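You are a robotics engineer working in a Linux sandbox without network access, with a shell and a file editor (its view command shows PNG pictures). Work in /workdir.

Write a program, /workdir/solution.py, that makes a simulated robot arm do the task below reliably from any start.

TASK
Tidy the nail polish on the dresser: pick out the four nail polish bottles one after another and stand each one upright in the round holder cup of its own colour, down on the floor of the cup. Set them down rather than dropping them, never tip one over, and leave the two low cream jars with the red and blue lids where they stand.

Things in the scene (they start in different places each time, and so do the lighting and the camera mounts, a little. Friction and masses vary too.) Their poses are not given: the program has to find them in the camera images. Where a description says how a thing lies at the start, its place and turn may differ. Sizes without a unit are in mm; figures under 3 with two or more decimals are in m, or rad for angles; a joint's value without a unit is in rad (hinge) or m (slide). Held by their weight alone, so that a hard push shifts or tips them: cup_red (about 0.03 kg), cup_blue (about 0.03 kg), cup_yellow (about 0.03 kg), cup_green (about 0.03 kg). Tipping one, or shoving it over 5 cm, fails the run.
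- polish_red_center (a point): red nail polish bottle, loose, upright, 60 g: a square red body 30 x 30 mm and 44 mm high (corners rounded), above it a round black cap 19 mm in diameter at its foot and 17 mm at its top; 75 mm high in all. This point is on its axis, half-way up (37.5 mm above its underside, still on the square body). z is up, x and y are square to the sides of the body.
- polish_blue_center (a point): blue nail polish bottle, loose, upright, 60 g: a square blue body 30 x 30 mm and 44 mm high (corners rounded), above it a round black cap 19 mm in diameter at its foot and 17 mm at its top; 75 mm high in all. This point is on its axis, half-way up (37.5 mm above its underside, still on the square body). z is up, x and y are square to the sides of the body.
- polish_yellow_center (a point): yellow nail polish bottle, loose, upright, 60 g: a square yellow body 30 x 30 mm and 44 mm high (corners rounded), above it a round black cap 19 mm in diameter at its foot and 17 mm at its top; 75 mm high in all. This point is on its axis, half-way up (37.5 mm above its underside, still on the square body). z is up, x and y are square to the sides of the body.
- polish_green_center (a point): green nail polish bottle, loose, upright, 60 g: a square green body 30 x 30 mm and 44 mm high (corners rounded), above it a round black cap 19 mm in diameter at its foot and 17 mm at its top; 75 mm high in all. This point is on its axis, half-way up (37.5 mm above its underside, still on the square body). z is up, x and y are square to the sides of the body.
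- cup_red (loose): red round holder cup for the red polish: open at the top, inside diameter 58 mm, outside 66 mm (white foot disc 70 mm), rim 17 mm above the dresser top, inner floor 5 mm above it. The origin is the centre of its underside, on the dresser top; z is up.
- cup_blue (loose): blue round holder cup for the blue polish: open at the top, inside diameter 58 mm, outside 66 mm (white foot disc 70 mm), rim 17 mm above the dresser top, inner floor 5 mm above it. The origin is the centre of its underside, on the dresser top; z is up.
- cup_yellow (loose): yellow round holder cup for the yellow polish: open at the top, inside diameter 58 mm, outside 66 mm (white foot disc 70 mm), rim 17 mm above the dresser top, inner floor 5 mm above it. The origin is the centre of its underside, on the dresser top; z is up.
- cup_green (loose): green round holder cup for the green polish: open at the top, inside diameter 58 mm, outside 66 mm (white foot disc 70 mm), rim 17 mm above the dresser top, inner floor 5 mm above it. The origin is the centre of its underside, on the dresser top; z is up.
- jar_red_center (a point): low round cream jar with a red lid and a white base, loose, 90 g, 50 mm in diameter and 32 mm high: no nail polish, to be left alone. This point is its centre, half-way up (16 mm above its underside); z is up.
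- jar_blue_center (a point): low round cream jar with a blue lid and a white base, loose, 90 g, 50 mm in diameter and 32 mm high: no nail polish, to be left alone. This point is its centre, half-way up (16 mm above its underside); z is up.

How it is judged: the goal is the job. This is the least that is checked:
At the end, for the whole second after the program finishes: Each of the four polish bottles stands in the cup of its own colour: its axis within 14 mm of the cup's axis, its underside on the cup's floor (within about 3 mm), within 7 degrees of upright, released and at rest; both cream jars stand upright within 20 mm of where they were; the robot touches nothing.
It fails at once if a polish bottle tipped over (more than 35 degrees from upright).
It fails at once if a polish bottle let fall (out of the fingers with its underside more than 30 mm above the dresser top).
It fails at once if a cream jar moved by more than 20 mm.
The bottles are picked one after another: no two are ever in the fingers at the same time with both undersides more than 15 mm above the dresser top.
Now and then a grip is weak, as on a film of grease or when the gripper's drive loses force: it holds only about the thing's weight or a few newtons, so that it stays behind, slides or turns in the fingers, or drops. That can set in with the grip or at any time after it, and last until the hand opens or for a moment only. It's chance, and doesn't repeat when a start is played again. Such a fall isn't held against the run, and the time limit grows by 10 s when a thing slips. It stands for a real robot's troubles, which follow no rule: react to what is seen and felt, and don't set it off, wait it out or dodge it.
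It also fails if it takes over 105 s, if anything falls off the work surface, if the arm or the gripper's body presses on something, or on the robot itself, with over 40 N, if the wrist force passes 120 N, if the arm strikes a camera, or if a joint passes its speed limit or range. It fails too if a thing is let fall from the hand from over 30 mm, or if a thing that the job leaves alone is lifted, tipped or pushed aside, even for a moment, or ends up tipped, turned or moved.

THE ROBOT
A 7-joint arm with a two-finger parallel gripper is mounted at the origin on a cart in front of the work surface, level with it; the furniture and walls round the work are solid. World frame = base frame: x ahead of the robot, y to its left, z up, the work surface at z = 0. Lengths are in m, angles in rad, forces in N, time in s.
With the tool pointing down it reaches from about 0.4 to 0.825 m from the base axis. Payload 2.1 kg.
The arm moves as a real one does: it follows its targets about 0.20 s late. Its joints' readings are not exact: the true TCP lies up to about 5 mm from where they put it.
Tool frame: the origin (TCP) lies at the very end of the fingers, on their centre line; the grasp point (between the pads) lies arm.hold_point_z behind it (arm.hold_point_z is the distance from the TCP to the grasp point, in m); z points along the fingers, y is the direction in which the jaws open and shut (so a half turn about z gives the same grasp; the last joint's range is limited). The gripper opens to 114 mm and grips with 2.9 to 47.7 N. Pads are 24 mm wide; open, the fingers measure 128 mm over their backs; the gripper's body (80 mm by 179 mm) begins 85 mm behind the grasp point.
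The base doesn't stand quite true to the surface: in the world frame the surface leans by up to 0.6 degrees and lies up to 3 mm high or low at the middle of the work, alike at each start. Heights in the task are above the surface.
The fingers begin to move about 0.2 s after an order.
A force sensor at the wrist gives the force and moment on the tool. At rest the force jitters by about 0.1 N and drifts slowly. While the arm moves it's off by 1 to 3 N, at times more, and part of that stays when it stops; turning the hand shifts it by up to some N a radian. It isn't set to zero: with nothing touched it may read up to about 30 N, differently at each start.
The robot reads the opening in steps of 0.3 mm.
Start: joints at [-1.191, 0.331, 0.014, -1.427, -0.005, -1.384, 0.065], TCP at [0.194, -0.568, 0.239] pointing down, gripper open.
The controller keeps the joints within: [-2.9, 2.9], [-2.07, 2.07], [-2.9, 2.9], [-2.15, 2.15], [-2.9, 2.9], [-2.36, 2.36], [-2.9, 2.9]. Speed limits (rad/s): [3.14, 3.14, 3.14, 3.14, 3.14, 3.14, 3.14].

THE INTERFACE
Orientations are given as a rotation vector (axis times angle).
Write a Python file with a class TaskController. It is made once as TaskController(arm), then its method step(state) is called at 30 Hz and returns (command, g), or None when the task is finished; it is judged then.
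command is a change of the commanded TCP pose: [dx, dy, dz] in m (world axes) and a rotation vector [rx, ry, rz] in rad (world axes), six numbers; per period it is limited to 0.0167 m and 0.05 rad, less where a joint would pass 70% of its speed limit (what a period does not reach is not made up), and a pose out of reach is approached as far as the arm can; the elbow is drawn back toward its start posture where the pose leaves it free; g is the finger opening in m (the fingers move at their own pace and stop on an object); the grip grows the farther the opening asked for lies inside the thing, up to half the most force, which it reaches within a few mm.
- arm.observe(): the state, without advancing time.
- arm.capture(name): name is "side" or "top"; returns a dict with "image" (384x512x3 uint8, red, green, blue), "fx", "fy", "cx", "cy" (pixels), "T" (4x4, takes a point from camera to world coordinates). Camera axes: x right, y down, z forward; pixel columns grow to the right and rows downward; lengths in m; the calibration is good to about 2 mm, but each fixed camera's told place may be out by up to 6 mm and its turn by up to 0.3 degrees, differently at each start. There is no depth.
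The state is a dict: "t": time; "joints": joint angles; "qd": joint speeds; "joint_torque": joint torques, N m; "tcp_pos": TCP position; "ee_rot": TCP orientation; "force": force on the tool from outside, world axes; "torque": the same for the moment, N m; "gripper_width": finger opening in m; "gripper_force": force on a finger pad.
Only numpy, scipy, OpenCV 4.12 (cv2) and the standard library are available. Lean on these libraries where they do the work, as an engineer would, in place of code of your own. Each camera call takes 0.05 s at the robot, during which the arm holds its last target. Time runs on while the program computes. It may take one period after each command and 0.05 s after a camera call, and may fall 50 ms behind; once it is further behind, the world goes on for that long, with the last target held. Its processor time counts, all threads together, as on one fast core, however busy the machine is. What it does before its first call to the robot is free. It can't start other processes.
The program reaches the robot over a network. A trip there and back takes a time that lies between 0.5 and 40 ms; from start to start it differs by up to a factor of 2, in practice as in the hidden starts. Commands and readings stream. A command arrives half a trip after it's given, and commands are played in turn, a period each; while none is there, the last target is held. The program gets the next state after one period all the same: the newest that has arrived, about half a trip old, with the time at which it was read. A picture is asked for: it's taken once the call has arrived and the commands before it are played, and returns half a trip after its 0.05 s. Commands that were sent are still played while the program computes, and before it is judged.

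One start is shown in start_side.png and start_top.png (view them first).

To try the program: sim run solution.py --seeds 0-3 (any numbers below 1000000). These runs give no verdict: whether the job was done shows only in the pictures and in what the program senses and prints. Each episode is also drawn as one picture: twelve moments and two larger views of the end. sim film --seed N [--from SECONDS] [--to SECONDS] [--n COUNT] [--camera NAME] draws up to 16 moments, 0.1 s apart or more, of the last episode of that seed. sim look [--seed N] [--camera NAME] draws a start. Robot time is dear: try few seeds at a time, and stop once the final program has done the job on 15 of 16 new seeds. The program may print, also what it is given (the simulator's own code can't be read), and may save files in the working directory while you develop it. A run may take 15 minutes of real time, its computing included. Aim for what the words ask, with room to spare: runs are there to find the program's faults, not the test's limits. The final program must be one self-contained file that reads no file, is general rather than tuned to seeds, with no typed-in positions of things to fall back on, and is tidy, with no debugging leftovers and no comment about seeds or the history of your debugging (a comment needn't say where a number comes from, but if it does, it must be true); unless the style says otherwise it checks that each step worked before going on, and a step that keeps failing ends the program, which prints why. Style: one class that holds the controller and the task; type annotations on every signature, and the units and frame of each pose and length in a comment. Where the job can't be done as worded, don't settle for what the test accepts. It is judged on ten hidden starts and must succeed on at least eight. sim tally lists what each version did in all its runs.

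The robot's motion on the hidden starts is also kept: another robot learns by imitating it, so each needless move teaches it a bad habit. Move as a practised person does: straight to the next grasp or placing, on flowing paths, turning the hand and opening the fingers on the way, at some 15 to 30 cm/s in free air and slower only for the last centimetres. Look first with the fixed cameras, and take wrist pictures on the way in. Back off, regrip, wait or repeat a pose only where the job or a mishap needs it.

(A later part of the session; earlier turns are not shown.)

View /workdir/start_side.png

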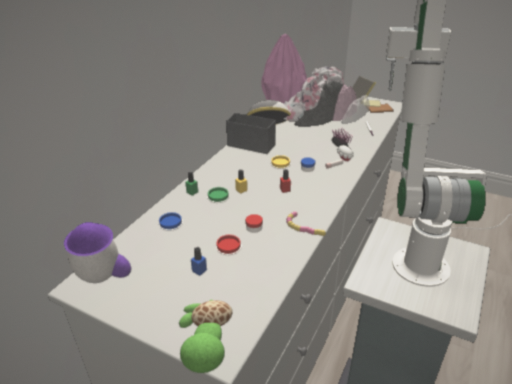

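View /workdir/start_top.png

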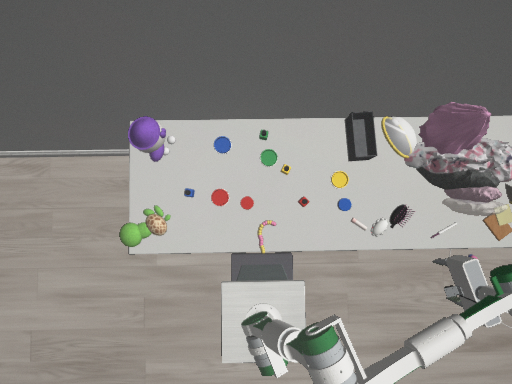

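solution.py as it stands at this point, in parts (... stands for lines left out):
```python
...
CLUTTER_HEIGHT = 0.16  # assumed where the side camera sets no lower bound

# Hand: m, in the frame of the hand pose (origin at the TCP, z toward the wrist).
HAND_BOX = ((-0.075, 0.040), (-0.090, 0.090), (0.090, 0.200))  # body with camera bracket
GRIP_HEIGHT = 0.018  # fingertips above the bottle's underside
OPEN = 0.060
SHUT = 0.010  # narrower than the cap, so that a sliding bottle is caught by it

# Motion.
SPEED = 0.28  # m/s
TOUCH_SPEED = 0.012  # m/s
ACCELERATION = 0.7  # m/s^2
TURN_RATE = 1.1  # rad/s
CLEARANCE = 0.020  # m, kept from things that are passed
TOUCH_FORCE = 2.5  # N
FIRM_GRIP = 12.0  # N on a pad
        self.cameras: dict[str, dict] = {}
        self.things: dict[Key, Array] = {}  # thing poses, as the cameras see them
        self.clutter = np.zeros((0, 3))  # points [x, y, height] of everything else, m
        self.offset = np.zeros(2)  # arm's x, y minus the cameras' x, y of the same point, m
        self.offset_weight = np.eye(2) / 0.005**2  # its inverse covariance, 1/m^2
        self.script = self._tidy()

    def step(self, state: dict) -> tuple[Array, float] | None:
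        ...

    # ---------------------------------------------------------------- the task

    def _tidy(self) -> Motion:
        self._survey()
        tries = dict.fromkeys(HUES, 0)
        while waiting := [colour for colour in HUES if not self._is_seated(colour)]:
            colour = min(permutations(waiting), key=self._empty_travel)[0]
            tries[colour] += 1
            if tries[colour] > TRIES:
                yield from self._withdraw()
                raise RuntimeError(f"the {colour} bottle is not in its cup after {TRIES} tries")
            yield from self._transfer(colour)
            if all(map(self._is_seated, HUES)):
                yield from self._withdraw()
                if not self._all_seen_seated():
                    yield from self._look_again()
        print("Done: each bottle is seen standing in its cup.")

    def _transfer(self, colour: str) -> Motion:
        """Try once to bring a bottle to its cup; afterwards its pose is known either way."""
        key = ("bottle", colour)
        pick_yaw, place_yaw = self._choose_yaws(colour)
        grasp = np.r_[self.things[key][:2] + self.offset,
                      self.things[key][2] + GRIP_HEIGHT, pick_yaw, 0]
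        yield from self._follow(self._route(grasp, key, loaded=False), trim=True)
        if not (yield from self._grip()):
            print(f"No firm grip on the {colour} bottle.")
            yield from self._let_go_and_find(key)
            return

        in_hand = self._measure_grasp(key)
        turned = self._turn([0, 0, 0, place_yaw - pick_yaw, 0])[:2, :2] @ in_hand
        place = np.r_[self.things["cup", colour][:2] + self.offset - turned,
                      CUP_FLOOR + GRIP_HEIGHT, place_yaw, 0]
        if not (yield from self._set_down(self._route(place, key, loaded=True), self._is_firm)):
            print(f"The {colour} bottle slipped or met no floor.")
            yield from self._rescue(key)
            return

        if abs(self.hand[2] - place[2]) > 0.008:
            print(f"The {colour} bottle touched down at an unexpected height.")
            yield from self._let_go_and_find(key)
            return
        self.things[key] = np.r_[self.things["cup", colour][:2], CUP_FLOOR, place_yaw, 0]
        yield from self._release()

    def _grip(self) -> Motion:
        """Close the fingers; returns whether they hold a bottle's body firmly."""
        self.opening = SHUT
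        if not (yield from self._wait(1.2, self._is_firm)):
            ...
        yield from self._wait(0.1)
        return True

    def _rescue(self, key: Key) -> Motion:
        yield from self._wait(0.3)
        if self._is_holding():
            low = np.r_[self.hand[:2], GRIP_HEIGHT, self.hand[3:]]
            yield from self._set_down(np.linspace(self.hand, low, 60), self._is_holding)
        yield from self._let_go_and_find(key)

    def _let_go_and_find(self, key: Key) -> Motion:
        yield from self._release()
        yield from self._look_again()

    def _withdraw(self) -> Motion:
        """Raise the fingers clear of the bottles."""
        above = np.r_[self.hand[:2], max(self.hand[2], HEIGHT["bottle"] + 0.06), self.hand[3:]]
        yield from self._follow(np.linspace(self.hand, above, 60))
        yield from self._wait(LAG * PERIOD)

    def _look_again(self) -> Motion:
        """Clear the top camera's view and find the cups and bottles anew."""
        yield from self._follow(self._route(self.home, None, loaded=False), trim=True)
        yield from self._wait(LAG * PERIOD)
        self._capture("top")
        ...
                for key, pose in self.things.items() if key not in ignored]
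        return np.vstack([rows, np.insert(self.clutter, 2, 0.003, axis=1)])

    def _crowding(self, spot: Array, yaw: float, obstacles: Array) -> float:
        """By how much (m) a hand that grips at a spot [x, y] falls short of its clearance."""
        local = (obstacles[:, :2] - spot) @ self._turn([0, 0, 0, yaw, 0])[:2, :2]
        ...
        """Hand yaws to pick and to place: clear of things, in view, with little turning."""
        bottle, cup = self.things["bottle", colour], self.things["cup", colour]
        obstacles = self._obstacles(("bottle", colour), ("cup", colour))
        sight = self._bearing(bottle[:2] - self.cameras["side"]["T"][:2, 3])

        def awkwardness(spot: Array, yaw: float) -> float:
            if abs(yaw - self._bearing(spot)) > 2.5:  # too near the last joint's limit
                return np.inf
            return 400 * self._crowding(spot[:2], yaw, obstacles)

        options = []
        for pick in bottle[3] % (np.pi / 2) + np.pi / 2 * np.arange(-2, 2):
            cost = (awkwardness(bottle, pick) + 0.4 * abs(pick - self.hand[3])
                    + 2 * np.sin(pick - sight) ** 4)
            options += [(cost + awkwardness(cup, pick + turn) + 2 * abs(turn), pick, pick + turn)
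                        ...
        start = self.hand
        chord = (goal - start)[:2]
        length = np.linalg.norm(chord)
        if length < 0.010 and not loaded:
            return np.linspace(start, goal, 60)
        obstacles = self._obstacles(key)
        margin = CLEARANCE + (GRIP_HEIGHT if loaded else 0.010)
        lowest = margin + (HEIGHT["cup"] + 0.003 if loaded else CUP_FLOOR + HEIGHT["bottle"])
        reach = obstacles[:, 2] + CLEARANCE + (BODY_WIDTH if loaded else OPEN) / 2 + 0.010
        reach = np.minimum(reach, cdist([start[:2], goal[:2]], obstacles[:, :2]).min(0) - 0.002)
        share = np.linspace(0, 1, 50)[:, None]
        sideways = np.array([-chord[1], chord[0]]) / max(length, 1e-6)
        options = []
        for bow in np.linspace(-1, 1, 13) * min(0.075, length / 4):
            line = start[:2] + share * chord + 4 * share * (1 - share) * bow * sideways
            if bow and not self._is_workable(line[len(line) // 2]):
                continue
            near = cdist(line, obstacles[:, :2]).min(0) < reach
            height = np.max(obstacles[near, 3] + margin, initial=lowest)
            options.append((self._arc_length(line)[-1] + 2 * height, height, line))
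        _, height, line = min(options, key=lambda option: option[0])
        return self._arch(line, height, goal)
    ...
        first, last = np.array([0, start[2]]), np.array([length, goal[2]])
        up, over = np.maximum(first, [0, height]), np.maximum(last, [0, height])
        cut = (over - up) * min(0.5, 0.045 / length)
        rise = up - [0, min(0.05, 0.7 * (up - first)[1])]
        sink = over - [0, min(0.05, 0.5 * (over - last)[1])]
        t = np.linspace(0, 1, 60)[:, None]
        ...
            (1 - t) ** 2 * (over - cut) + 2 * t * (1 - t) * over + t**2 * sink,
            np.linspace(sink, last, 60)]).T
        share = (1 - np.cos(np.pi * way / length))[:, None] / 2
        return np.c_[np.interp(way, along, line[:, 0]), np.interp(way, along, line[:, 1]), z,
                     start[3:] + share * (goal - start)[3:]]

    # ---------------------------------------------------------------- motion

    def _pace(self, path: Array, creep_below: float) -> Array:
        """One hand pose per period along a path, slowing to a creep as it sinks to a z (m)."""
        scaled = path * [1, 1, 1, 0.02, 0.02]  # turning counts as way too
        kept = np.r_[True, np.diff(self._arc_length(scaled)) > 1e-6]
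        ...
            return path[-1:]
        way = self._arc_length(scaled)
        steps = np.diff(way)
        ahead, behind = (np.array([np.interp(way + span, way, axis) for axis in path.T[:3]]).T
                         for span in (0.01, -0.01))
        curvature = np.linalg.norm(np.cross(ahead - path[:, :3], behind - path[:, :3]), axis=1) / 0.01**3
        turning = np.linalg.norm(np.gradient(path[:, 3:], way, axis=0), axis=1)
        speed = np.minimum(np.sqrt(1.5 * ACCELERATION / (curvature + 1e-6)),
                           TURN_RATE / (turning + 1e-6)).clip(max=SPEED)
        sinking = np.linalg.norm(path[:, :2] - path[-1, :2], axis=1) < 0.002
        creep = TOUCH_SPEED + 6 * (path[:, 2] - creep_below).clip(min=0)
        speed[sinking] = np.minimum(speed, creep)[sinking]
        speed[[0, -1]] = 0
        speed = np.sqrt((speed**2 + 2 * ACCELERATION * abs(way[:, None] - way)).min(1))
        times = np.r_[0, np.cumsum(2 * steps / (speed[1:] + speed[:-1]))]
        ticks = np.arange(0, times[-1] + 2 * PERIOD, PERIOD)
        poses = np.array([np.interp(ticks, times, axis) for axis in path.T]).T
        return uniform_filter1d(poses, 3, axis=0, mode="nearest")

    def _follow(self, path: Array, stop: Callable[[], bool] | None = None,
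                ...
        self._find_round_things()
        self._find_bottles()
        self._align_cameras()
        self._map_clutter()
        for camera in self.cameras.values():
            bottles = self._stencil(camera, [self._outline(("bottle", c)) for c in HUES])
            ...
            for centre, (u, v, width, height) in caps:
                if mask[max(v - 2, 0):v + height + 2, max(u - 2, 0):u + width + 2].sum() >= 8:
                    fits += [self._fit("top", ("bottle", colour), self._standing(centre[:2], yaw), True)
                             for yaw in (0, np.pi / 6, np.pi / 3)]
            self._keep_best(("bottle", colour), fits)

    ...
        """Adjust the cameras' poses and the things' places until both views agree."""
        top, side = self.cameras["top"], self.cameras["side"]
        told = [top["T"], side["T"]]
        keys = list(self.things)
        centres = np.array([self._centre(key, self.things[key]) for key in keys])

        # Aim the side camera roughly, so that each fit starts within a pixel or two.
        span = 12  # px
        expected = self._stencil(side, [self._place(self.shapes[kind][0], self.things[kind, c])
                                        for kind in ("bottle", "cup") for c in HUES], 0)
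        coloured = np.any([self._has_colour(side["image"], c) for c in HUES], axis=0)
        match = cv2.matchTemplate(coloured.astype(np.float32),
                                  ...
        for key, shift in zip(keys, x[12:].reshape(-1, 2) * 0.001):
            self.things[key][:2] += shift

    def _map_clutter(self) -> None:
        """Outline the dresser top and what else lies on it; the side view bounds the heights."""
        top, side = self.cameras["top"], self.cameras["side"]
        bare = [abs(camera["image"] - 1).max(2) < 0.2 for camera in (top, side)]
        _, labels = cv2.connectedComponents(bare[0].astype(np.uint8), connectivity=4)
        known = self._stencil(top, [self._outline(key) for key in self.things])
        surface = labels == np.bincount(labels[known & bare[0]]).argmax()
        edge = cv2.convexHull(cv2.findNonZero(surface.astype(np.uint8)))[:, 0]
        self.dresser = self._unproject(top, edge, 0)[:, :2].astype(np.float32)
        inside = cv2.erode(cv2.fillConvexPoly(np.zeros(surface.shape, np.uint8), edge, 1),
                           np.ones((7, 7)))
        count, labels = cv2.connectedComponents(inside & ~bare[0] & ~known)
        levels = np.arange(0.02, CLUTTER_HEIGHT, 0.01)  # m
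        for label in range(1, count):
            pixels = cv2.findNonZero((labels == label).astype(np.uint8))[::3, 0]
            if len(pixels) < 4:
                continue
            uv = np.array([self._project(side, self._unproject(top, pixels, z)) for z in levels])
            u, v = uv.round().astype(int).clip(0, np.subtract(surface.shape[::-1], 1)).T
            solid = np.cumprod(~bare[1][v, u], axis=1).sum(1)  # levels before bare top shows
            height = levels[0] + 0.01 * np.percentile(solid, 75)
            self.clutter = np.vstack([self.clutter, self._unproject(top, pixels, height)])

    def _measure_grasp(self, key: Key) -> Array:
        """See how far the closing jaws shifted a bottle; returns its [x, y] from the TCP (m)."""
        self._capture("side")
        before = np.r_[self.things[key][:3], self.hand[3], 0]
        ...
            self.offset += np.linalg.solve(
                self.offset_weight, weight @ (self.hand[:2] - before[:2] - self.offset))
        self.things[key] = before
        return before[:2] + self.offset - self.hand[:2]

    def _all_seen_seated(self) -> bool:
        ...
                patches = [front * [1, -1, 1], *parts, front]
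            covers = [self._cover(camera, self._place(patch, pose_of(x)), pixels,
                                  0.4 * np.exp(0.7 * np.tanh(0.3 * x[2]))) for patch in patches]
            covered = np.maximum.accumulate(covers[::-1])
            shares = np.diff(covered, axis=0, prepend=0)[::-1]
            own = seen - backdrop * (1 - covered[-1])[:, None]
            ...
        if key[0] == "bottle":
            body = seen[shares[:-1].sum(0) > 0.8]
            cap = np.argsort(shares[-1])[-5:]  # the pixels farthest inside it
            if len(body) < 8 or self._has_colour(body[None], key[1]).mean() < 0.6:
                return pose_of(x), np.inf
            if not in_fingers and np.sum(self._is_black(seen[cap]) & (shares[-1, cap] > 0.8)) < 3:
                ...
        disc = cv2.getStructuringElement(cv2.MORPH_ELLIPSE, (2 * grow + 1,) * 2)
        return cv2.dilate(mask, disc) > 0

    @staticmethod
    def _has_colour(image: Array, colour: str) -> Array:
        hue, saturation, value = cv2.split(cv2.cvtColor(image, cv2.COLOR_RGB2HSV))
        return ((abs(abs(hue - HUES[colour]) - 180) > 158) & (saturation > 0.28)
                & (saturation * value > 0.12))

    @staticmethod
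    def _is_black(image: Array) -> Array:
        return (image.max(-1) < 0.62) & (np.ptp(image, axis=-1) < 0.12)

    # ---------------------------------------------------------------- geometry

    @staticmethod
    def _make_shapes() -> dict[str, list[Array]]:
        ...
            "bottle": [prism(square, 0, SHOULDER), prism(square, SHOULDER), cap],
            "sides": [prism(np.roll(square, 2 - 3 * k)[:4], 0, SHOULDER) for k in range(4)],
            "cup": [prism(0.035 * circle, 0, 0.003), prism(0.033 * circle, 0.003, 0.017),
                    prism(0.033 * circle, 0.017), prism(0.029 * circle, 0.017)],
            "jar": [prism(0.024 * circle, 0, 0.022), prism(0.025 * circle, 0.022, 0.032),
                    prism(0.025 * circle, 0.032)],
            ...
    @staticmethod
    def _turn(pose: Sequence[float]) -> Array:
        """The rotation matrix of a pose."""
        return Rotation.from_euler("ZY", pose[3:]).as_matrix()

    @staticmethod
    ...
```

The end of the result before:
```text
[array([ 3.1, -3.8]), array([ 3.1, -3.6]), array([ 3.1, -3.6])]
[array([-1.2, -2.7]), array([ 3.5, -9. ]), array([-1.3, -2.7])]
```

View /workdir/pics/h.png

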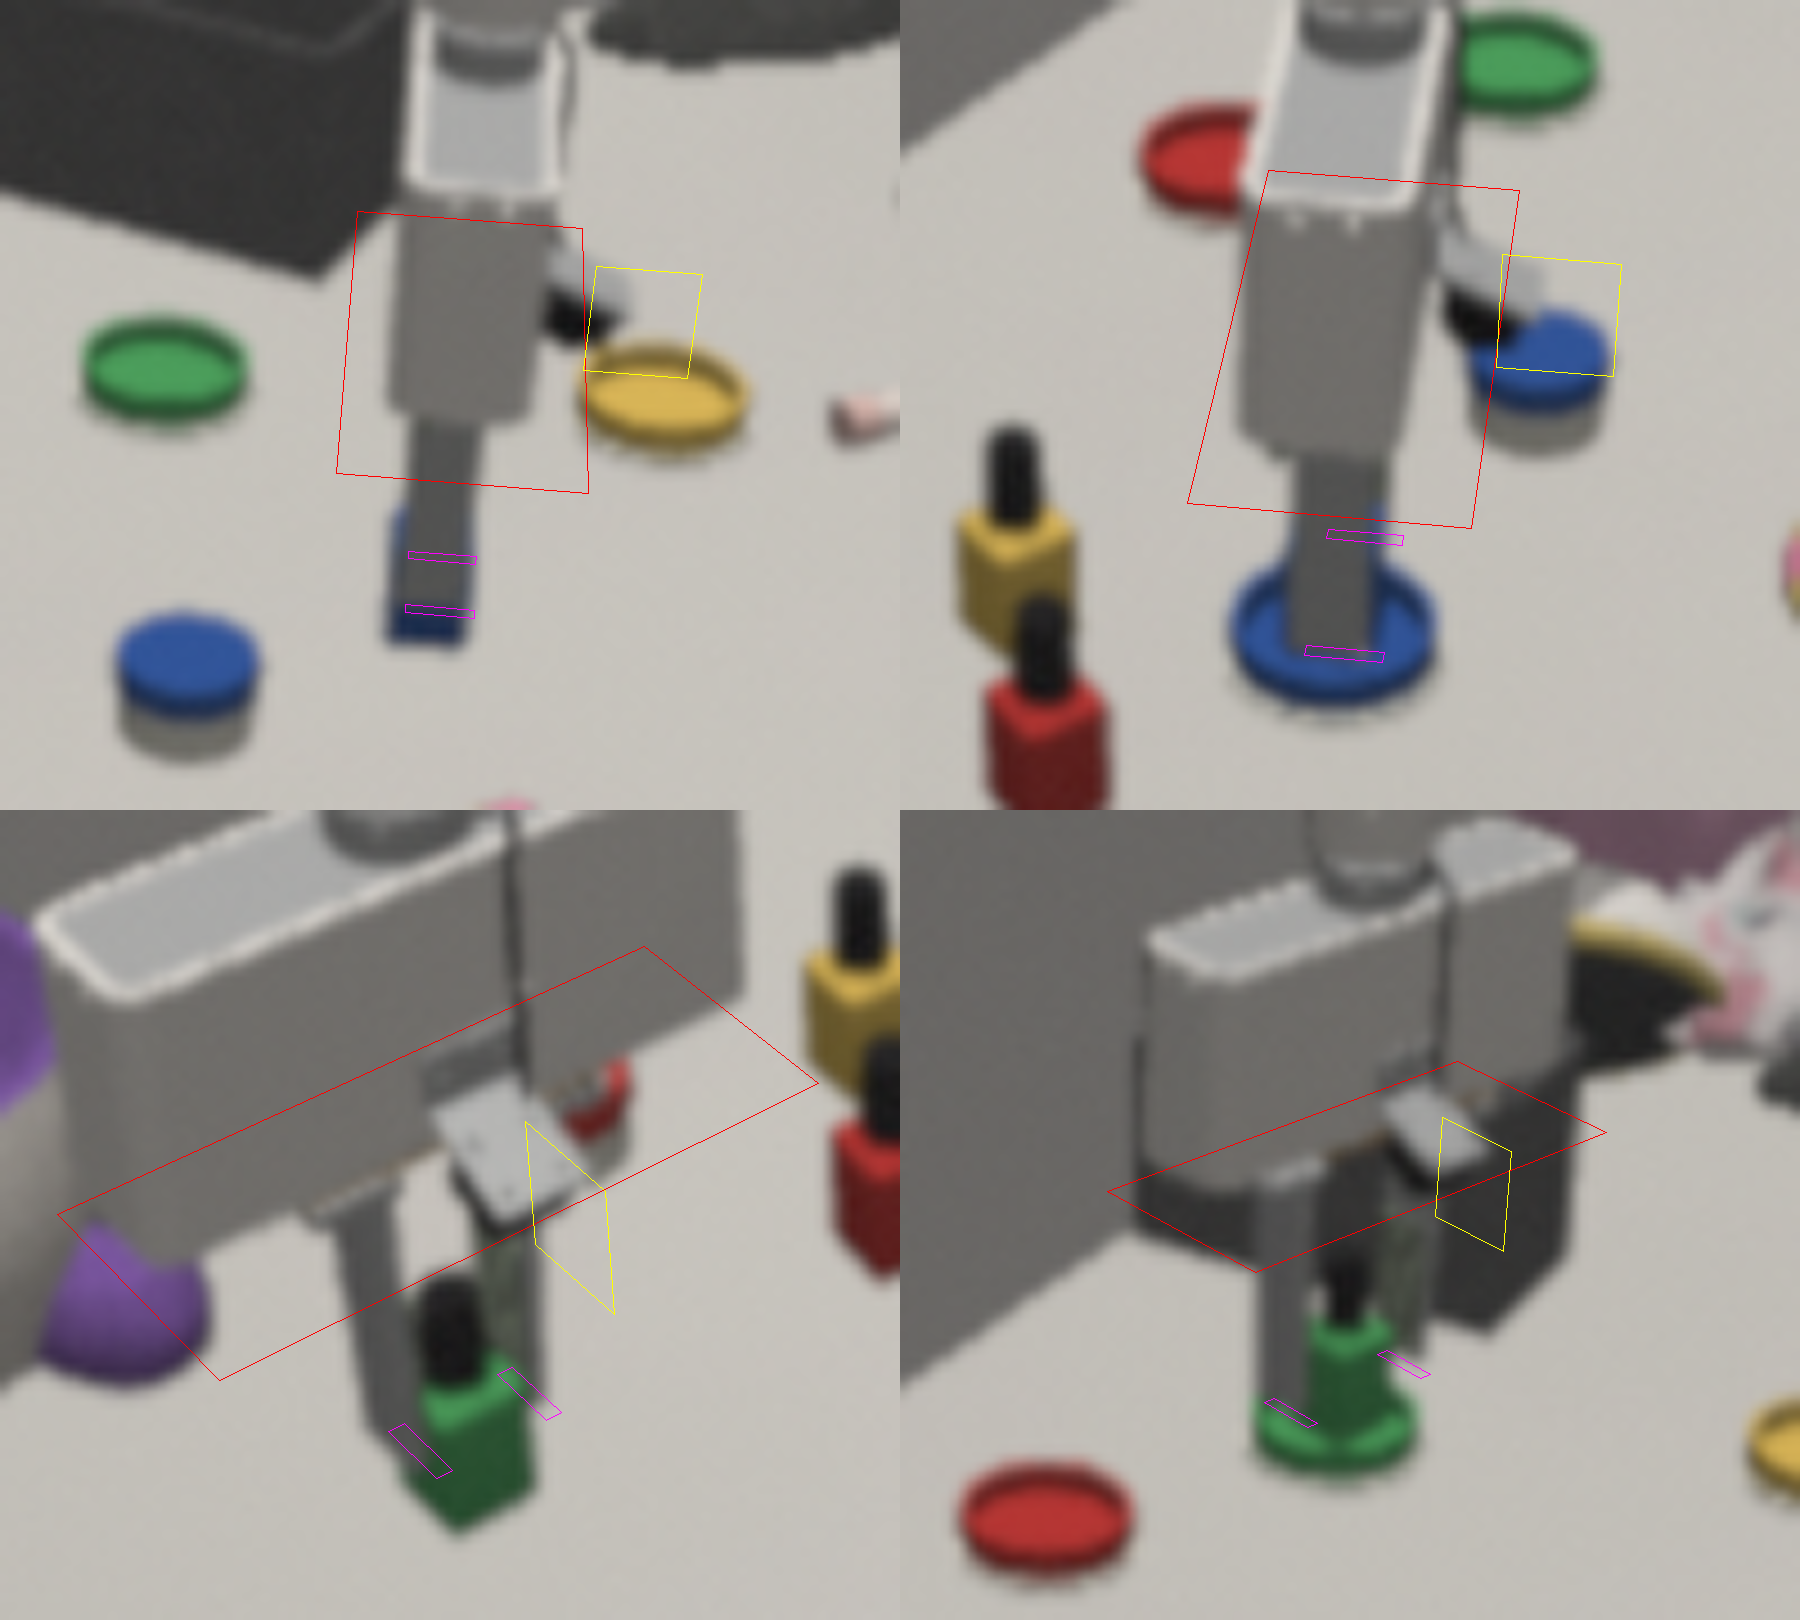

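```bash
cd /workdir; cat > ed.py <<'E'
s=open('solution.py').read()
def R(a,b):
    global s
    assert s.count(a)==1,(s.count(a),a)
    s=s.replace(a,b)
def M(name,new):
    "replace a method"
    global s
    import re
    i=s.index(f'    def {name}(');m=re.search(r'\n    (def |@static|# ----)',s[i:]);j=i+m.start()+1 if m else len(s)
    s=s[:i]+(new.strip('\n')+'\n\n' if new else '')+s[j:]
def W(): open('solution.py','w').write(s.rstrip('\n')+'\n')
E
cat > e1.py <<'E'
exec(open('ed.py').read())
R("((-0.075, 0.040), (-0.090, 0.090), (0.090, 0.200))","((-0.055, 0.040), (-0.090, 0.090), (0.096, 0.200))")
R("GRIP_HEIGHT = 0.018","GRIP_HEIGHT = 0.020")
R("OPEN = 0.060\n","OPEN = 0.060\nAJAR = 0.044  # lets a bottle go without reaching the cup's rim\n")
R("TOUCH_SPEED = 0.012  # m/s\n","TOUCH_SPEED = 0.012  # m/s\nLIFT_SPEED = 0.08  # m/s, until a bottle that stays behind would have been felt\nLIFT_CHECK = 0.046  # m of way that this takes\n")
M('_tidy','''
    def _tidy(self) -> Motion:
        self._survey()
        tries = dict.fromkeys(HUES, 0)
        while waiting := [colour for colour in HUES if not self._is_seated(colour)]:
            colour = min(permutations(waiting), key=self._empty_travel)[0]
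            while not self._is_seated(colour):
                if tries[colour] == TRIES:
                    yield from self._withdraw()
                    raise RuntimeError(f"the {colour} bottle is not in its cup after {TRIES} tries")
                tries[colour] += 1
                yield from self._transfer(colour)
            if all(map(self._is_seated, HUES)):
                yield from self._withdraw()
                if not self._all_seen_seated():
                    yield from self._look_again()
        print("Done: each bottle is seen standing in its cup.")
''')
M('_transfer','''
    def _transfer(self, colour: str) -> Motion:
        """Try once to bring a bottle to its cup; afterwards its pose is known either way."""
        key, cup = ("bottle", colour), self.things["cup", colour]
        pick_yaw, place_yaw = self._choose_yaws(colour)
        grasp = np.r_[self.things[key][:2] + self.offset,
                      self.things[key][2] + GRIP_HEIGHT, pick_yaw, 0]
        yield from self._follow(self._route(grasp, key, loaded=False), empty=True)
        if not (yield from self._grip()):
            print(f"No firm grip on the {colour} bottle.")
            missed = not self._is_holding()
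            yield from self._release(OPEN)
            if missed:
                yield from self._look_again()
            return

        self._measure_grasp(key)
        place = self._hand_for(np.r_[cup[:2], CUP_FLOOR, place_yaw, 0])
        yield from self._set_down(self._route(place, key, loaded=True), self._is_firm, lift=True)
        if not self._is_firm():
            print(f"The {colour} bottle slips.")
            yield from self._rescue(key)
        elif self.hand[2] > place[2] + 0.008:
            print(f"The {colour} bottle touched down early.")
            yield from self._release(AJAR)
            yield from self._look_again()
        else:
            self.things[key] = self._standing(cup[:2], place_yaw)
            yield from self._release(AJAR)
''')
M('_release','''
    def _release(self, opening: float) -> Motion:
        """Open the fingers toward a width (m), until they have let go."""
        free = self.state["gripper_width"] + 0.001
        self.opening = max(opening, free + 0.010)
        if not (yield from self._wait(1.5, lambda: self.state["gripper_width"] > free)):
            raise RuntimeError("the fingers do not open")
''')
M('_set_down','''
    def _set_down(self, path: Array, holding: Callable[[], bool], lift: bool = False,
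                  leeway: float = 0.003) -> Motion:
        """Carry a bottle along hand poses until it lands, or brake once `holding` fails.

        It is expected to land within `leeway` (m) above the path's end, or a little below it.
        """
        end = path[-1]
        path = np.vstack([path, np.linspace(end, end - [0, 0, 0.010, 0, 0], 11)[1:]])
        poses = self._pace(path, end[2] + leeway, LIFT_CHECK * lift)
        index, rate = 0.0, 1.0
        while rate > 0 and index < len(poses) - 1:
            tcp, lifts = self.state["tcp_pos"], list(self.lifts)
            if (np.linalg.norm(tcp[:2] - end[:2]) < 0.006
                    and min(lifts[-2:]) - np.median(lifts) > TOUCH_FORCE):
                yield self._command(np.r_[end[:2], tcp[2], end[3:]])  # stop pressing
                break
            if rate < 1 or not holding():
                stride = np.linalg.norm((poses[int(index) + 1] - poses[int(index)])[:3])
                rate = max(0.0, rate - 2 * ACCELERATION * PERIOD**2 / (stride + 1e-6))
            index += rate
            yield self._command(self._resample(poses, np.arange(len(poses)), index))
''')
M('_rescue','''
    def _rescue(self, key: Key) -> Motion:
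        """Stand a slipping bottle on the nearest free spot, or look for it if it is gone."""
        if self._is_holding():
            pose = self._standing(self._free_spot(key), self.hand[3])
            low = self._hand_for(pose)
            path = self._arch(np.linspace(self.hand[:2], low[:2]), self.hand[2], low)
            yield from self._set_down(path, self._is_holding, leeway=0.025)
        if self._is_holding():
            self.things[key] = pose
            yield from self._release(AJAR)
        else:
            yield from self._release(OPEN)
            yield from self._look_again()
''')
M('_let_go_and_find','')
R("None, loaded=False), trim=True)","None, loaded=False), empty=True)")
R("yield from self._follow(np.linspace(self.hand, above, 60))","yield from self._follow(np.linspace(self.hand, above, 60))")
R('''    def _crowding(''','''    def _hand_for(self, bottle: Array) -> Array:
        """The hand pose that brings the held bottle to an upright thing pose."""
        return np.r_[self._place(-self.in_hand, bottle) + [*self.offset, 0], bottle[3:]]

    def _free_spot(self, key: Key) -> Array:
        """The spot [x, y] (m) nearest the held bottle where it can stand: bare top or its cup."""
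        here = self._place(self.in_hand, self.hand)[:2] - self.offset
        obstacles = self._obstacles(key)
        obstacles = obstacles[np.linalg.norm(obstacles[:, :2] - here, axis=1) < 0.2]
        spots = here + np.mgrid[-0.1:0.1:21j, -0.1:0.1:21j].reshape(2, -1).T
        gaps = (cdist(spots, obstacles[:, :2]) - obstacles[:, 2]).min(1, initial=1)
        spots = [*filter(self._is_workable, spots[gaps > RADIUS["bottle"] + CLEARANCE]),
                 self.things["cup", key[1]][:2], self.things[key][:2]]
        return min(spots, key=lambda spot: np.linalg.norm(spot - here))

    def _crowding(''')
R('''        sight = self._bearing(''','''        obstacles = obstacles[cdist([bottle[:2], cup[:2]], obstacles[:, :2]).min(0) < 0.15]
        sight = self._bearing(''')
R("return 400 * self._crowding(spot[:2], yaw, obstacles)","return (self._crowding(spot[:2], yaw, obstacles) / 0.006) ** 2")
R("0.4 * abs(pick - self.hand[3])","0.4 * (pick - self.hand[3]) ** 2")
R("if length < 0.010 and not loaded:","if length < 0.008 and abs(goal - start)[3:].max() < 0.1 and not loaded:")
R("margin = CLEARANCE + (GRIP_HEIGHT if loaded else 0.010)","margin = CLEARANCE + 0.010 + GRIP_HEIGHT * loaded")
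R("(BODY_WIDTH if loaded else OPEN) / 2 + 0.010","(BODY_WIDTH if loaded else OPEN) / 2 + 0.007")
R("min(0.075, length / 4)","min(0.06, length / 6)")
R("self._arc_length(line)[-1] + 2 * height","self._arc_length(line)[-1] + height")
R("rise = up - [0, min(0.05, 0.7 * (up - first)[1])]","rise = up - [0, np.clip((up - first)[1] - 0.032, 0, 0.05)]")
R('''np.c_[np.interp(way, along, line[:, 0]), np.interp(way, along, line[:, 1]), z,
                     start[3:] + share * (goal - start)[3:]]''','''np.c_[self._resample(line, along, way), z, start[3:] + share * (goal - start)[3:]]''')
R('''creep_below: float) -> Array:
        """One hand pose per period along a path, slowing to a creep as it sinks to a z (m)."""''','''creep_below: float = -np.inf, lift: float = 0.0) -> Array:
        """One hand pose per period along a path of hand poses.

        The first `lift` (m) of it is taken at lifting speed, and the final descent slows
        to a creep as it reaches the height `creep_below` (m).
        """''')
R('''        ahead, behind = (np.array([np.interp(way + span, way, axis) for axis in path.T[:3]]).T
                         for span in (0.01, -0.01))
        curvature = np.linalg.norm(np.cross(ahead - path[:, :3], behind - path[:, :3]), axis=1) / 0.01**3
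''','''        ahead, behind = ((self._resample(path, way, way + span) - path)[:, :3]
                         for span in (0.01, -0.01))
        curvature = np.linalg.norm(np.cross(ahead, behind), axis=1) / 0.01**3
''')
R("TOUCH_SPEED + 6 *","TOUCH_SPEED + 4 *")
R("        speed[[0, -1]] = 0\n","        speed[way < lift] = speed[way < lift].clip(max=LIFT_SPEED)\n        speed[[0, -1]] = 0\n")
R('''        poses = np.array([np.interp(ticks, times, axis) for axis in path.T]).T
        return uniform_filter1d(poses, 3''','''        return uniform_filter1d(self._resample(path, times, ticks), 3''')
M('_follow','''
    def _follow(self, path: Array, empty: bool = False) -> Motion:
        """Move along hand poses.

        An `empty` hand opens on the way, and works off any steady gap between the commanded
        and the measured TCP.
        """
        for pose in self._pace(path):
            if empty:
                self.target = self.target + 0.025 * (self.state["tcp_pos"] - self.trail[0])
                if pose[2] > SHOULDER:
                    self.opening = OPEN
            yield self._command(pose)
''')
R("        self.script =","        self.in_hand = np.zeros(3)  # the held bottle's underside in the hand's frame, m\n        self.script =")
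R('''def _measure_grasp(self, key: Key) -> Array:
        """See how far the closing jaws shifted a bottle; returns its [x, y] from the TCP (m)."""''','''def _measure_grasp(self, key: Key) -> None:
        """See how far the closing jaws shifted a bottle, which tells where the hand really is."""''')
R("        return before[:2] + self.offset - self.hand[:2]","        self.in_hand = (before[:3] + [*self.offset, 0] - self.hand[:3]) @ self._turn(self.hand)")
R("keys = list(self.things)",'keys = [key for key in self.things if key[0] != "jar"]')
R('''self.shapes[kind][0], self.things[kind, c])
                                        for kind in ("bottle", "cup") for c in HUES], 0)''','''self.shapes[key[0]][0], self.things[key])
                                        for key in keys], 0)''')
M('_map_clutter','''
    def _map_clutter(self) -> None:
        """Outline the dresser top and what else lies on it; the side view bounds the heights."""
        top, side = self.cameras["top"], self.cameras["side"]
        bare_top, bare_side = (abs(camera["image"] - 1).max(2) < 0.2 for camera in (top, side))
        bare_top &= cv2.morphologyEx(top["image"], cv2.MORPH_GRADIENT, np.ones((3, 3))).mean(2) < 0.06
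        _, labels = cv2.connectedComponents(bare_top.astype(np.uint8), connectivity=4)
        known = self._stencil(top, [self._outline(key) for key in self.things], 4)
        surface = labels == np.bincount(labels[known & bare_top]).argmax()
        surface = cv2.dilate(surface.astype(np.uint8), np.ones((3, 3)))
        edge = cv2.convexHull(cv2.findNonZero(surface))[:, 0]
        self.dresser = self._unproject(top, edge, 0)[:, :2].astype(np.float32)
        inside = cv2.erode(cv2.fillConvexPoly(np.zeros_like(surface), edge, 1), np.ones((7, 7)))
        count, labels = cv2.connectedComponents(inside & (surface == 0) & ~known)
        levels = np.arange(0.02, CLUTTER_HEIGHT, 0.01)  # m
        for label in range(1, count):
            pixels = cv2.findNonZero((labels == label).astype(np.uint8))[::3, 0]
            if len(pixels) < 4:
                continue
            uv = np.array([self._project(side, self._unproject(top, pixels, z)) for z in levels])
            u, v = uv.round().astype(int).clip(0, np.subtract(surface.shape[::-1], 1)).T
            solid = np.cumprod(~bare_side[v, u], axis=1).sum(1)  # levels before bare top shows
            height = levels[0] + 0.01 * np.percentile(solid, 75)
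            self.clutter = np.vstack([self.clutter, self._unproject(top, pixels, height)])
''')
R("        self.offset = np.zeros(2)","        self.dresser = np.zeros((0, 2), np.float32)  # outline [x, y] of its top, m\n        self.offset = np.zeros(2)")
R('''            covered = np.max''','''            if key[0] == "cup":
                covers[-1] = np.minimum(*covers[-2:])  # the floor shows only through the opening
            covered = np.max''')
R("prism(0.029 * circle, 0.017)],","prism(0.029 * circle, 0.017),\n                    prism(0.029 * circle, CUP_FLOOR)],")
R("self._has_colour(body[None], key[1]).mean()","self._has_colour(body[None], key[1], 0.14).mean()")
R('''colour: str) -> Array:
        hue, saturation''','''colour: str, least: float = 0.28) -> Array:
        """Mask of the pixels of a colour whose saturation is above `least`."""
        hue, saturation''')
R('''(saturation > 0.28)
                & (saturation * value > 0.12))''','''(saturation > least)
                & (saturation * value > 0.4 * least))''')
R('''        return Rotation.from_euler("ZY", pose[3:]).as_matrix()''','''        (c, cl), (s, sl) = np.cos(pose[3:]), np.sin(pose[3:])
        return np.array([[c * cl, -s, c * sl], [s * cl, c, s * sl], [-sl, 0, cl]])''')
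R('''    @staticmethod
    def _nudge''','''    @staticmethod
    def _resample(rows: Array, given: Array, wanted: Array | float) -> Array:
        """Rows, given at rising values of a parameter, interpolated at the wanted values."""
        return np.array([np.interp(wanted, given, column) for column in rows.T]).T

    @staticmethod
    def _nudge''')
R("for yaw in (0, np.pi / 6, np.pi / 3)]","for yaw in (0, np.pi / 4)]")
W()
E
python3 e1.py; OMP_NUM_THREADS=1 python3 off.py | grep -v jar
```

View /workdir/pics/z.png

```text
t 1.3141565322875977
('cup', 'red') [509.2 420.8] 0 [ 0.2 -0.4] [-0.5  0.7] 0.022 0.034
('cup', 'yellow') [ 520.5 -379.5] 0 [-0.   0.4] [-2.6  6. ] 0.018 0.014
('cup', 'green') [ 416.4 -236.7] 0 [ 0.  -0.3] [-0.9  2.9] 0.015 0.024
('cup', 'blue') [491.1  -0.2] 0 [ 0.1 -0.5] [-1.6  3.4] 0.019 0.021
('bottle', 'red') [513.8 100.5] 33 [-0.   0.3] [ 0.5 -1.2] 0.020 0.021
('bottle', 'yellow') [700.9 -29.9] 7 [-0.   0.1] [-0.2  0. ] 0.023 0.049
('bottle', 'green') [682.5 145.4] 66 [0.4 0.1] [-1.1  0.3] 0.020 0.026
('bottle', 'blue') [381.3 175.8] 32 [-0.6  0.4] [ 1.8 -2.6] 0.021 0.019
blue yaw -58 T 3.6 zmid 0.165 v 0.28 a 1.18 cpu 0.008
blue yaw -58 T 2.4 zmid 0.076 v 0.28 a 1.21 cpu 0.016
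red yaw -57 T 1.5 zmid 0.110 v 0.27 a 1.21 cpu 0.012
red yaw -57 T 2.7 zmid 0.070 v 0.28 a 1.35 cpu 0.020
green yaw -24 T 2.3 zmid 0.110 v 0.28 a 1.21 cpu 0.011
green yaw -24 T 3.2 zmid 0.070 v 0.28 a 1.35 cpu 0.017
yellow yaw 7 T 2.4 zmid 0.110 v 0.28 a 1.20 cpu 0.011
yellow yaw 7 T 3.1 zmid 0.082 v 0.28 a 1.21 cpu 0.019
t 1.1706733703613281
('cup', 'red') [ 665.2 -111.7] 0 [ 0.2 -0.3] [-1.4  2.1] 0.021 0.026
('cup', 'yellow') [ 445.9 -325.5] 0 [0.1 0.2] [ 0.3 -1.5] 0.019 0.016
('cup', 'green') [ 614.3 -233.6] 0 [ 0.2 -0. ] [-0.7  0.4] 0.020 0.022
('cup', 'blue') [479.  101.7] 0 [ 0.1 -0.4] [-0.9  1.8] 0.022 0.026
('bottle', 'red') [511.3 208.7] -24 [-0.3  0.2] [ 0.8 -0.9] 0.023 0.018
('bottle', 'yellow') [569.4 146.1] 72 [-0.   0.1] [ 0.1 -0.4] 0.029 0.020
('bottle', 'green') [548.2 360.4] 75 [-0.  -0.2] [-0.1  0.3] 0.021 0.019
('bottle', 'blue') [ 450.  -138.4] 29 [-0.2  0.3] [ 1.5 -2.6] 0.023 0.018
blue yaw -61 T 2.6 zmid 0.161 v 0.28 a 1.17 cpu 0.010
blue yaw -61 T 2.5 zmid 0.080 v 0.28 a 1.21 cpu 0.019
red yaw -24 T 1.7 zmid 0.110 v 0.25 a 1.21 cpu 0.012
red yaw -24 T 3.2 zmid 0.125 v 0.28 a 1.21 cpu 0.021
green yaw -15 T 2.9 zmid 0.110 v 0.28 a 1.21 cpu 0.015
green yaw -75 T 4.1 zmid 0.125 v 0.28 a 1.21 cpu 0.024
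yellow yaw -18 T 2.5 zmid 0.110 v 0.28 a 1.21 cpu 0.012
yellow yaw -18 T 3.4 zmid 0.082 v 0.28 a 1.21 cpu 0.021
t 1.5963833332061768
('cup', 'red') [547.2 314.7] 0 [-0.1 -0.3] [-3.8  4.6] 0.020 0.032
('cup', 'yellow') [582.7 161. ] 0 [-0.4  0.4] [-4.   4.5] 0.017 0.019
('cup', 'green') [563.8 -73.5] 0 [ 0.1 -0.4] [-2.2  4.1] 0.017 0.025
('cup', 'blue') [ 645.6 -245.8] 0 [ 0.1 -0.2] [-2.2  4. ] 0.017 0.030
('bottle', 'red') [457.3 119.7] 70 [0.2 0.2] [-0.2 -0.4] 0.020 0.020
('bottle', 'yellow') [633.    8.8] 14 [ 0.3 -0. ] [-1.4  1. ] 0.023 0.017
('bottle', 'green') [426.5 -75.4] 45 [-0.1  0.2] [ 0.6 -1.3] 0.012 0.018
('bottle', 'blue') [ 482.9 -393.3] 15 [-0.2  0.1] [ 1.3 -2.4] 0.021 0.017
blue yaw -75 T 2.1 zmid 0.154 v 0.28 a 1.11 cpu 0.008
blue yaw -90 T 3.6 zmid 0.199 v 0.28 a 1.21 cpu 0.016
green yaw -45 T 2.1 zmid 0.110 v 0.28 a 1.21 cpu 0.013
green yaw -45 T 2.0 zmid 0.055 v 0.28 a 1.35 cpu 0.022
yellow yaw -76 T 1.6 zmid 0.110 v 0.25 a 1.20 cpu 0.013
yellow yaw -76 T 2.1 zmid 0.057 v 0.28 a 1.35 cpu 0.022
red yaw -20 T 2.0 zmid 0.110 v 0.25 a 1.20 cpu 0.015
red yaw 25 T 2.4 zmid 0.069 v 0.27 a 1.35 cpu 0.020
t 1.7338430881500244
('cup', 'red') [568.3 259.3] 0 [ 0.2 -0.4] [-0.8  1. ] 0.022 0.034
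('cup', 'yellow') [ 532.4 -317.8] 0 [ 0.1 -0.2] [-0.9  2.1] 0.018 0.020
('cup', 'green') [ 401.7 -231. ] 0 [-0.1 -0.2] [-0.2  1.4] 0.017 0.023
('cup', 'blue') [686.4 124.4] 0 [ 0.3 -0.3] [-1.4  1.6] 0.022 0.030
('bottle', 'red') [ 593.5 -170. ] 18 [-0.1  0.2] [ 0.7 -1.4] 0.019 0.021
('bottle', 'yellow') [595.9 -52.5] -12 [-0.   0.2] [ 0.5 -1.1] 0.022 0.020
('bottle', 'green') [553.7  94.7] 68 [-0.   0.4] [ 0.9 -1.8] 0.019 0.018
('bottle', 'blue') [475.4 -41.5] 52 [-0.5  0.2] [ 1.1 -1.4] 0.019 0.021
blue yaw -38 T 3.0 zmid 0.163 v 0.28 a 1.18 cpu 0.007
blue yaw -38 T 2.5 zmid 0.070 v 0.28 a 1.35 cpu 0.017
yellow yaw -12 T 1.8 zmid 0.110 v 0.28 a 1.21 cpu 0.014
yellow yaw 3 T 2.7 zmid 0.082 v 0.28 a 1.21 cpu 0.024
red yaw -72 T 2.3 zmid 0.110 v 0.25 a 1.20 cpu 0.014
red yaw -72 T 3.1 zmid 0.070 v 0.28 a 1.35 cpu 0.019
green yaw -22 T 2.0 zmid 0.110 v 0.25 a 1.21 cpu 0.009
green yaw -22 T 2.9 zmid 0.082 v 0.28 a 1.20 cpu 0.018
t 1.1904571056365967
('cup', 'red') [608.2  80.7] 0 [-0.6  0.3] [-4.3  6.8] 0.020 0.036
('cup', 'yellow') [500.9 105. ] 0 [-0.2  0.6] [-3.2  4.7] 0.020 0.026
('cup', 'green') [ 662.9 -110.9] 0 [-0.3  0.3] [-5.1  8.1] 0.021 0.028
('cup', 'blue') [408.4 168.2] 0 [ 0.5 -0.4] [-1.8  2.7] 0.020 0.033
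('bottle', 'red') [ 476.8 -156.3] -26 [-0.1 -0.2] [-0.3  1.2] 0.024 0.023
('bottle', 'yellow') [532.1 243.3] 17 [ 0.6 -0.1] [-1.3  1. ] 0.025 0.020
('bottle', 'green') [536.6 -97.5] 21 [ 0.3 -0.2] [-1.6  2.5] 0.028 0.024
('bottle', 'blue') [ 406.  -286.6] 81 [-0.2 -0.1] [0.3 0.8] 0.031 0.025
blue yaw -99 T 2.1 zmid 0.154 v 0.28 a 1.12 cpu 0.008
blue yaw -99 T 3.2 zmid 0.080 v 0.28 a 1.21 cpu 0.015
yellow yaw 17 T 2.9 zmid 0.110 v 0.25 a 1.20 cpu 0.011
yellow yaw 17 T 2.1 zmid 0.053 v 0.28 a 1.35 cpu 0.020
green yaw -69 T 2.5 zmid 0.110 v 0.25 a 1.20 cpu 0.012
green yaw -69 T 2.0 zmid 0.051 v 0.28 a 1.35 cpu 0.020
red yaw -26 T 2.0 zmid 0.110 v 0.25 a 1.20 cpu 0.012
red yaw -26 T 2.6 zmid 0.081 v 0.28 a 1.21 cpu 0.020
t 1.1524710655212402
('cup', 'red') [512.4 -23.9] 0 [ 0.1 -0.4] [-2.   3.7] 0.020 0.024
('cup', 'yellow') [675.2  -6.3] 0 [-0.5  0.2] [-4.3  5.7] 0.018 0.019
('cup', 'green') [ 586.1 -227.3] 0 [-0.2  0.3] [-2.8  5.8] 0.019 0.023
('cup', 'blue') [402.3 232.8] 0 [ 0.3 -0.2] [-0.7  0.6] 0.024 0.028
('bottle', 'red') [591.8 187.2] -44 [0.3 0. ] [-0.8  0.4] 0.021 0.014
('bottle', 'yellow') [ 509.9 -296.3] -46 [-0.1 -0.2] [0.  1.2] 0.024 0.014
('bottle', 'green') [410.1 132.2] 89 [-0.3  0.4] [ 1.  -1.6] 0.021 0.013
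('bottle', 'blue') [ 648.2 -121. ] 13 [ 0.2 -0.2] [-1.9  2.6] 0.025 0.016
yellow yaw -46 T 2.3 zmid 0.157 v 0.28 a 1.14 cpu 0.013
yellow yaw -46 T 2.9 zmid 0.082 v 0.28 a 1.21 cpu 0.020
red yaw -44 T 1.9 zmid 0.110 v 0.28 a 1.21 cpu 0.009
red yaw -44 T 2.4 zmid 0.068 v 0.28 a 1.35 cpu 0.017
blue yaw -77 T 1.8 zmid 0.110 v 0.25 a 1.20 cpu 0.012
blue yaw -77 T 3.1 zmid 0.070 v 0.28 a 1.35 cpu 0.020
green yaw -91 T 1.5 zmid 0.109 v 0.26 a 1.20 cpu 0.013
green yaw -76 T 3.1 zmid 0.082 v 0.28 a 1.21 cpu 0.021
```

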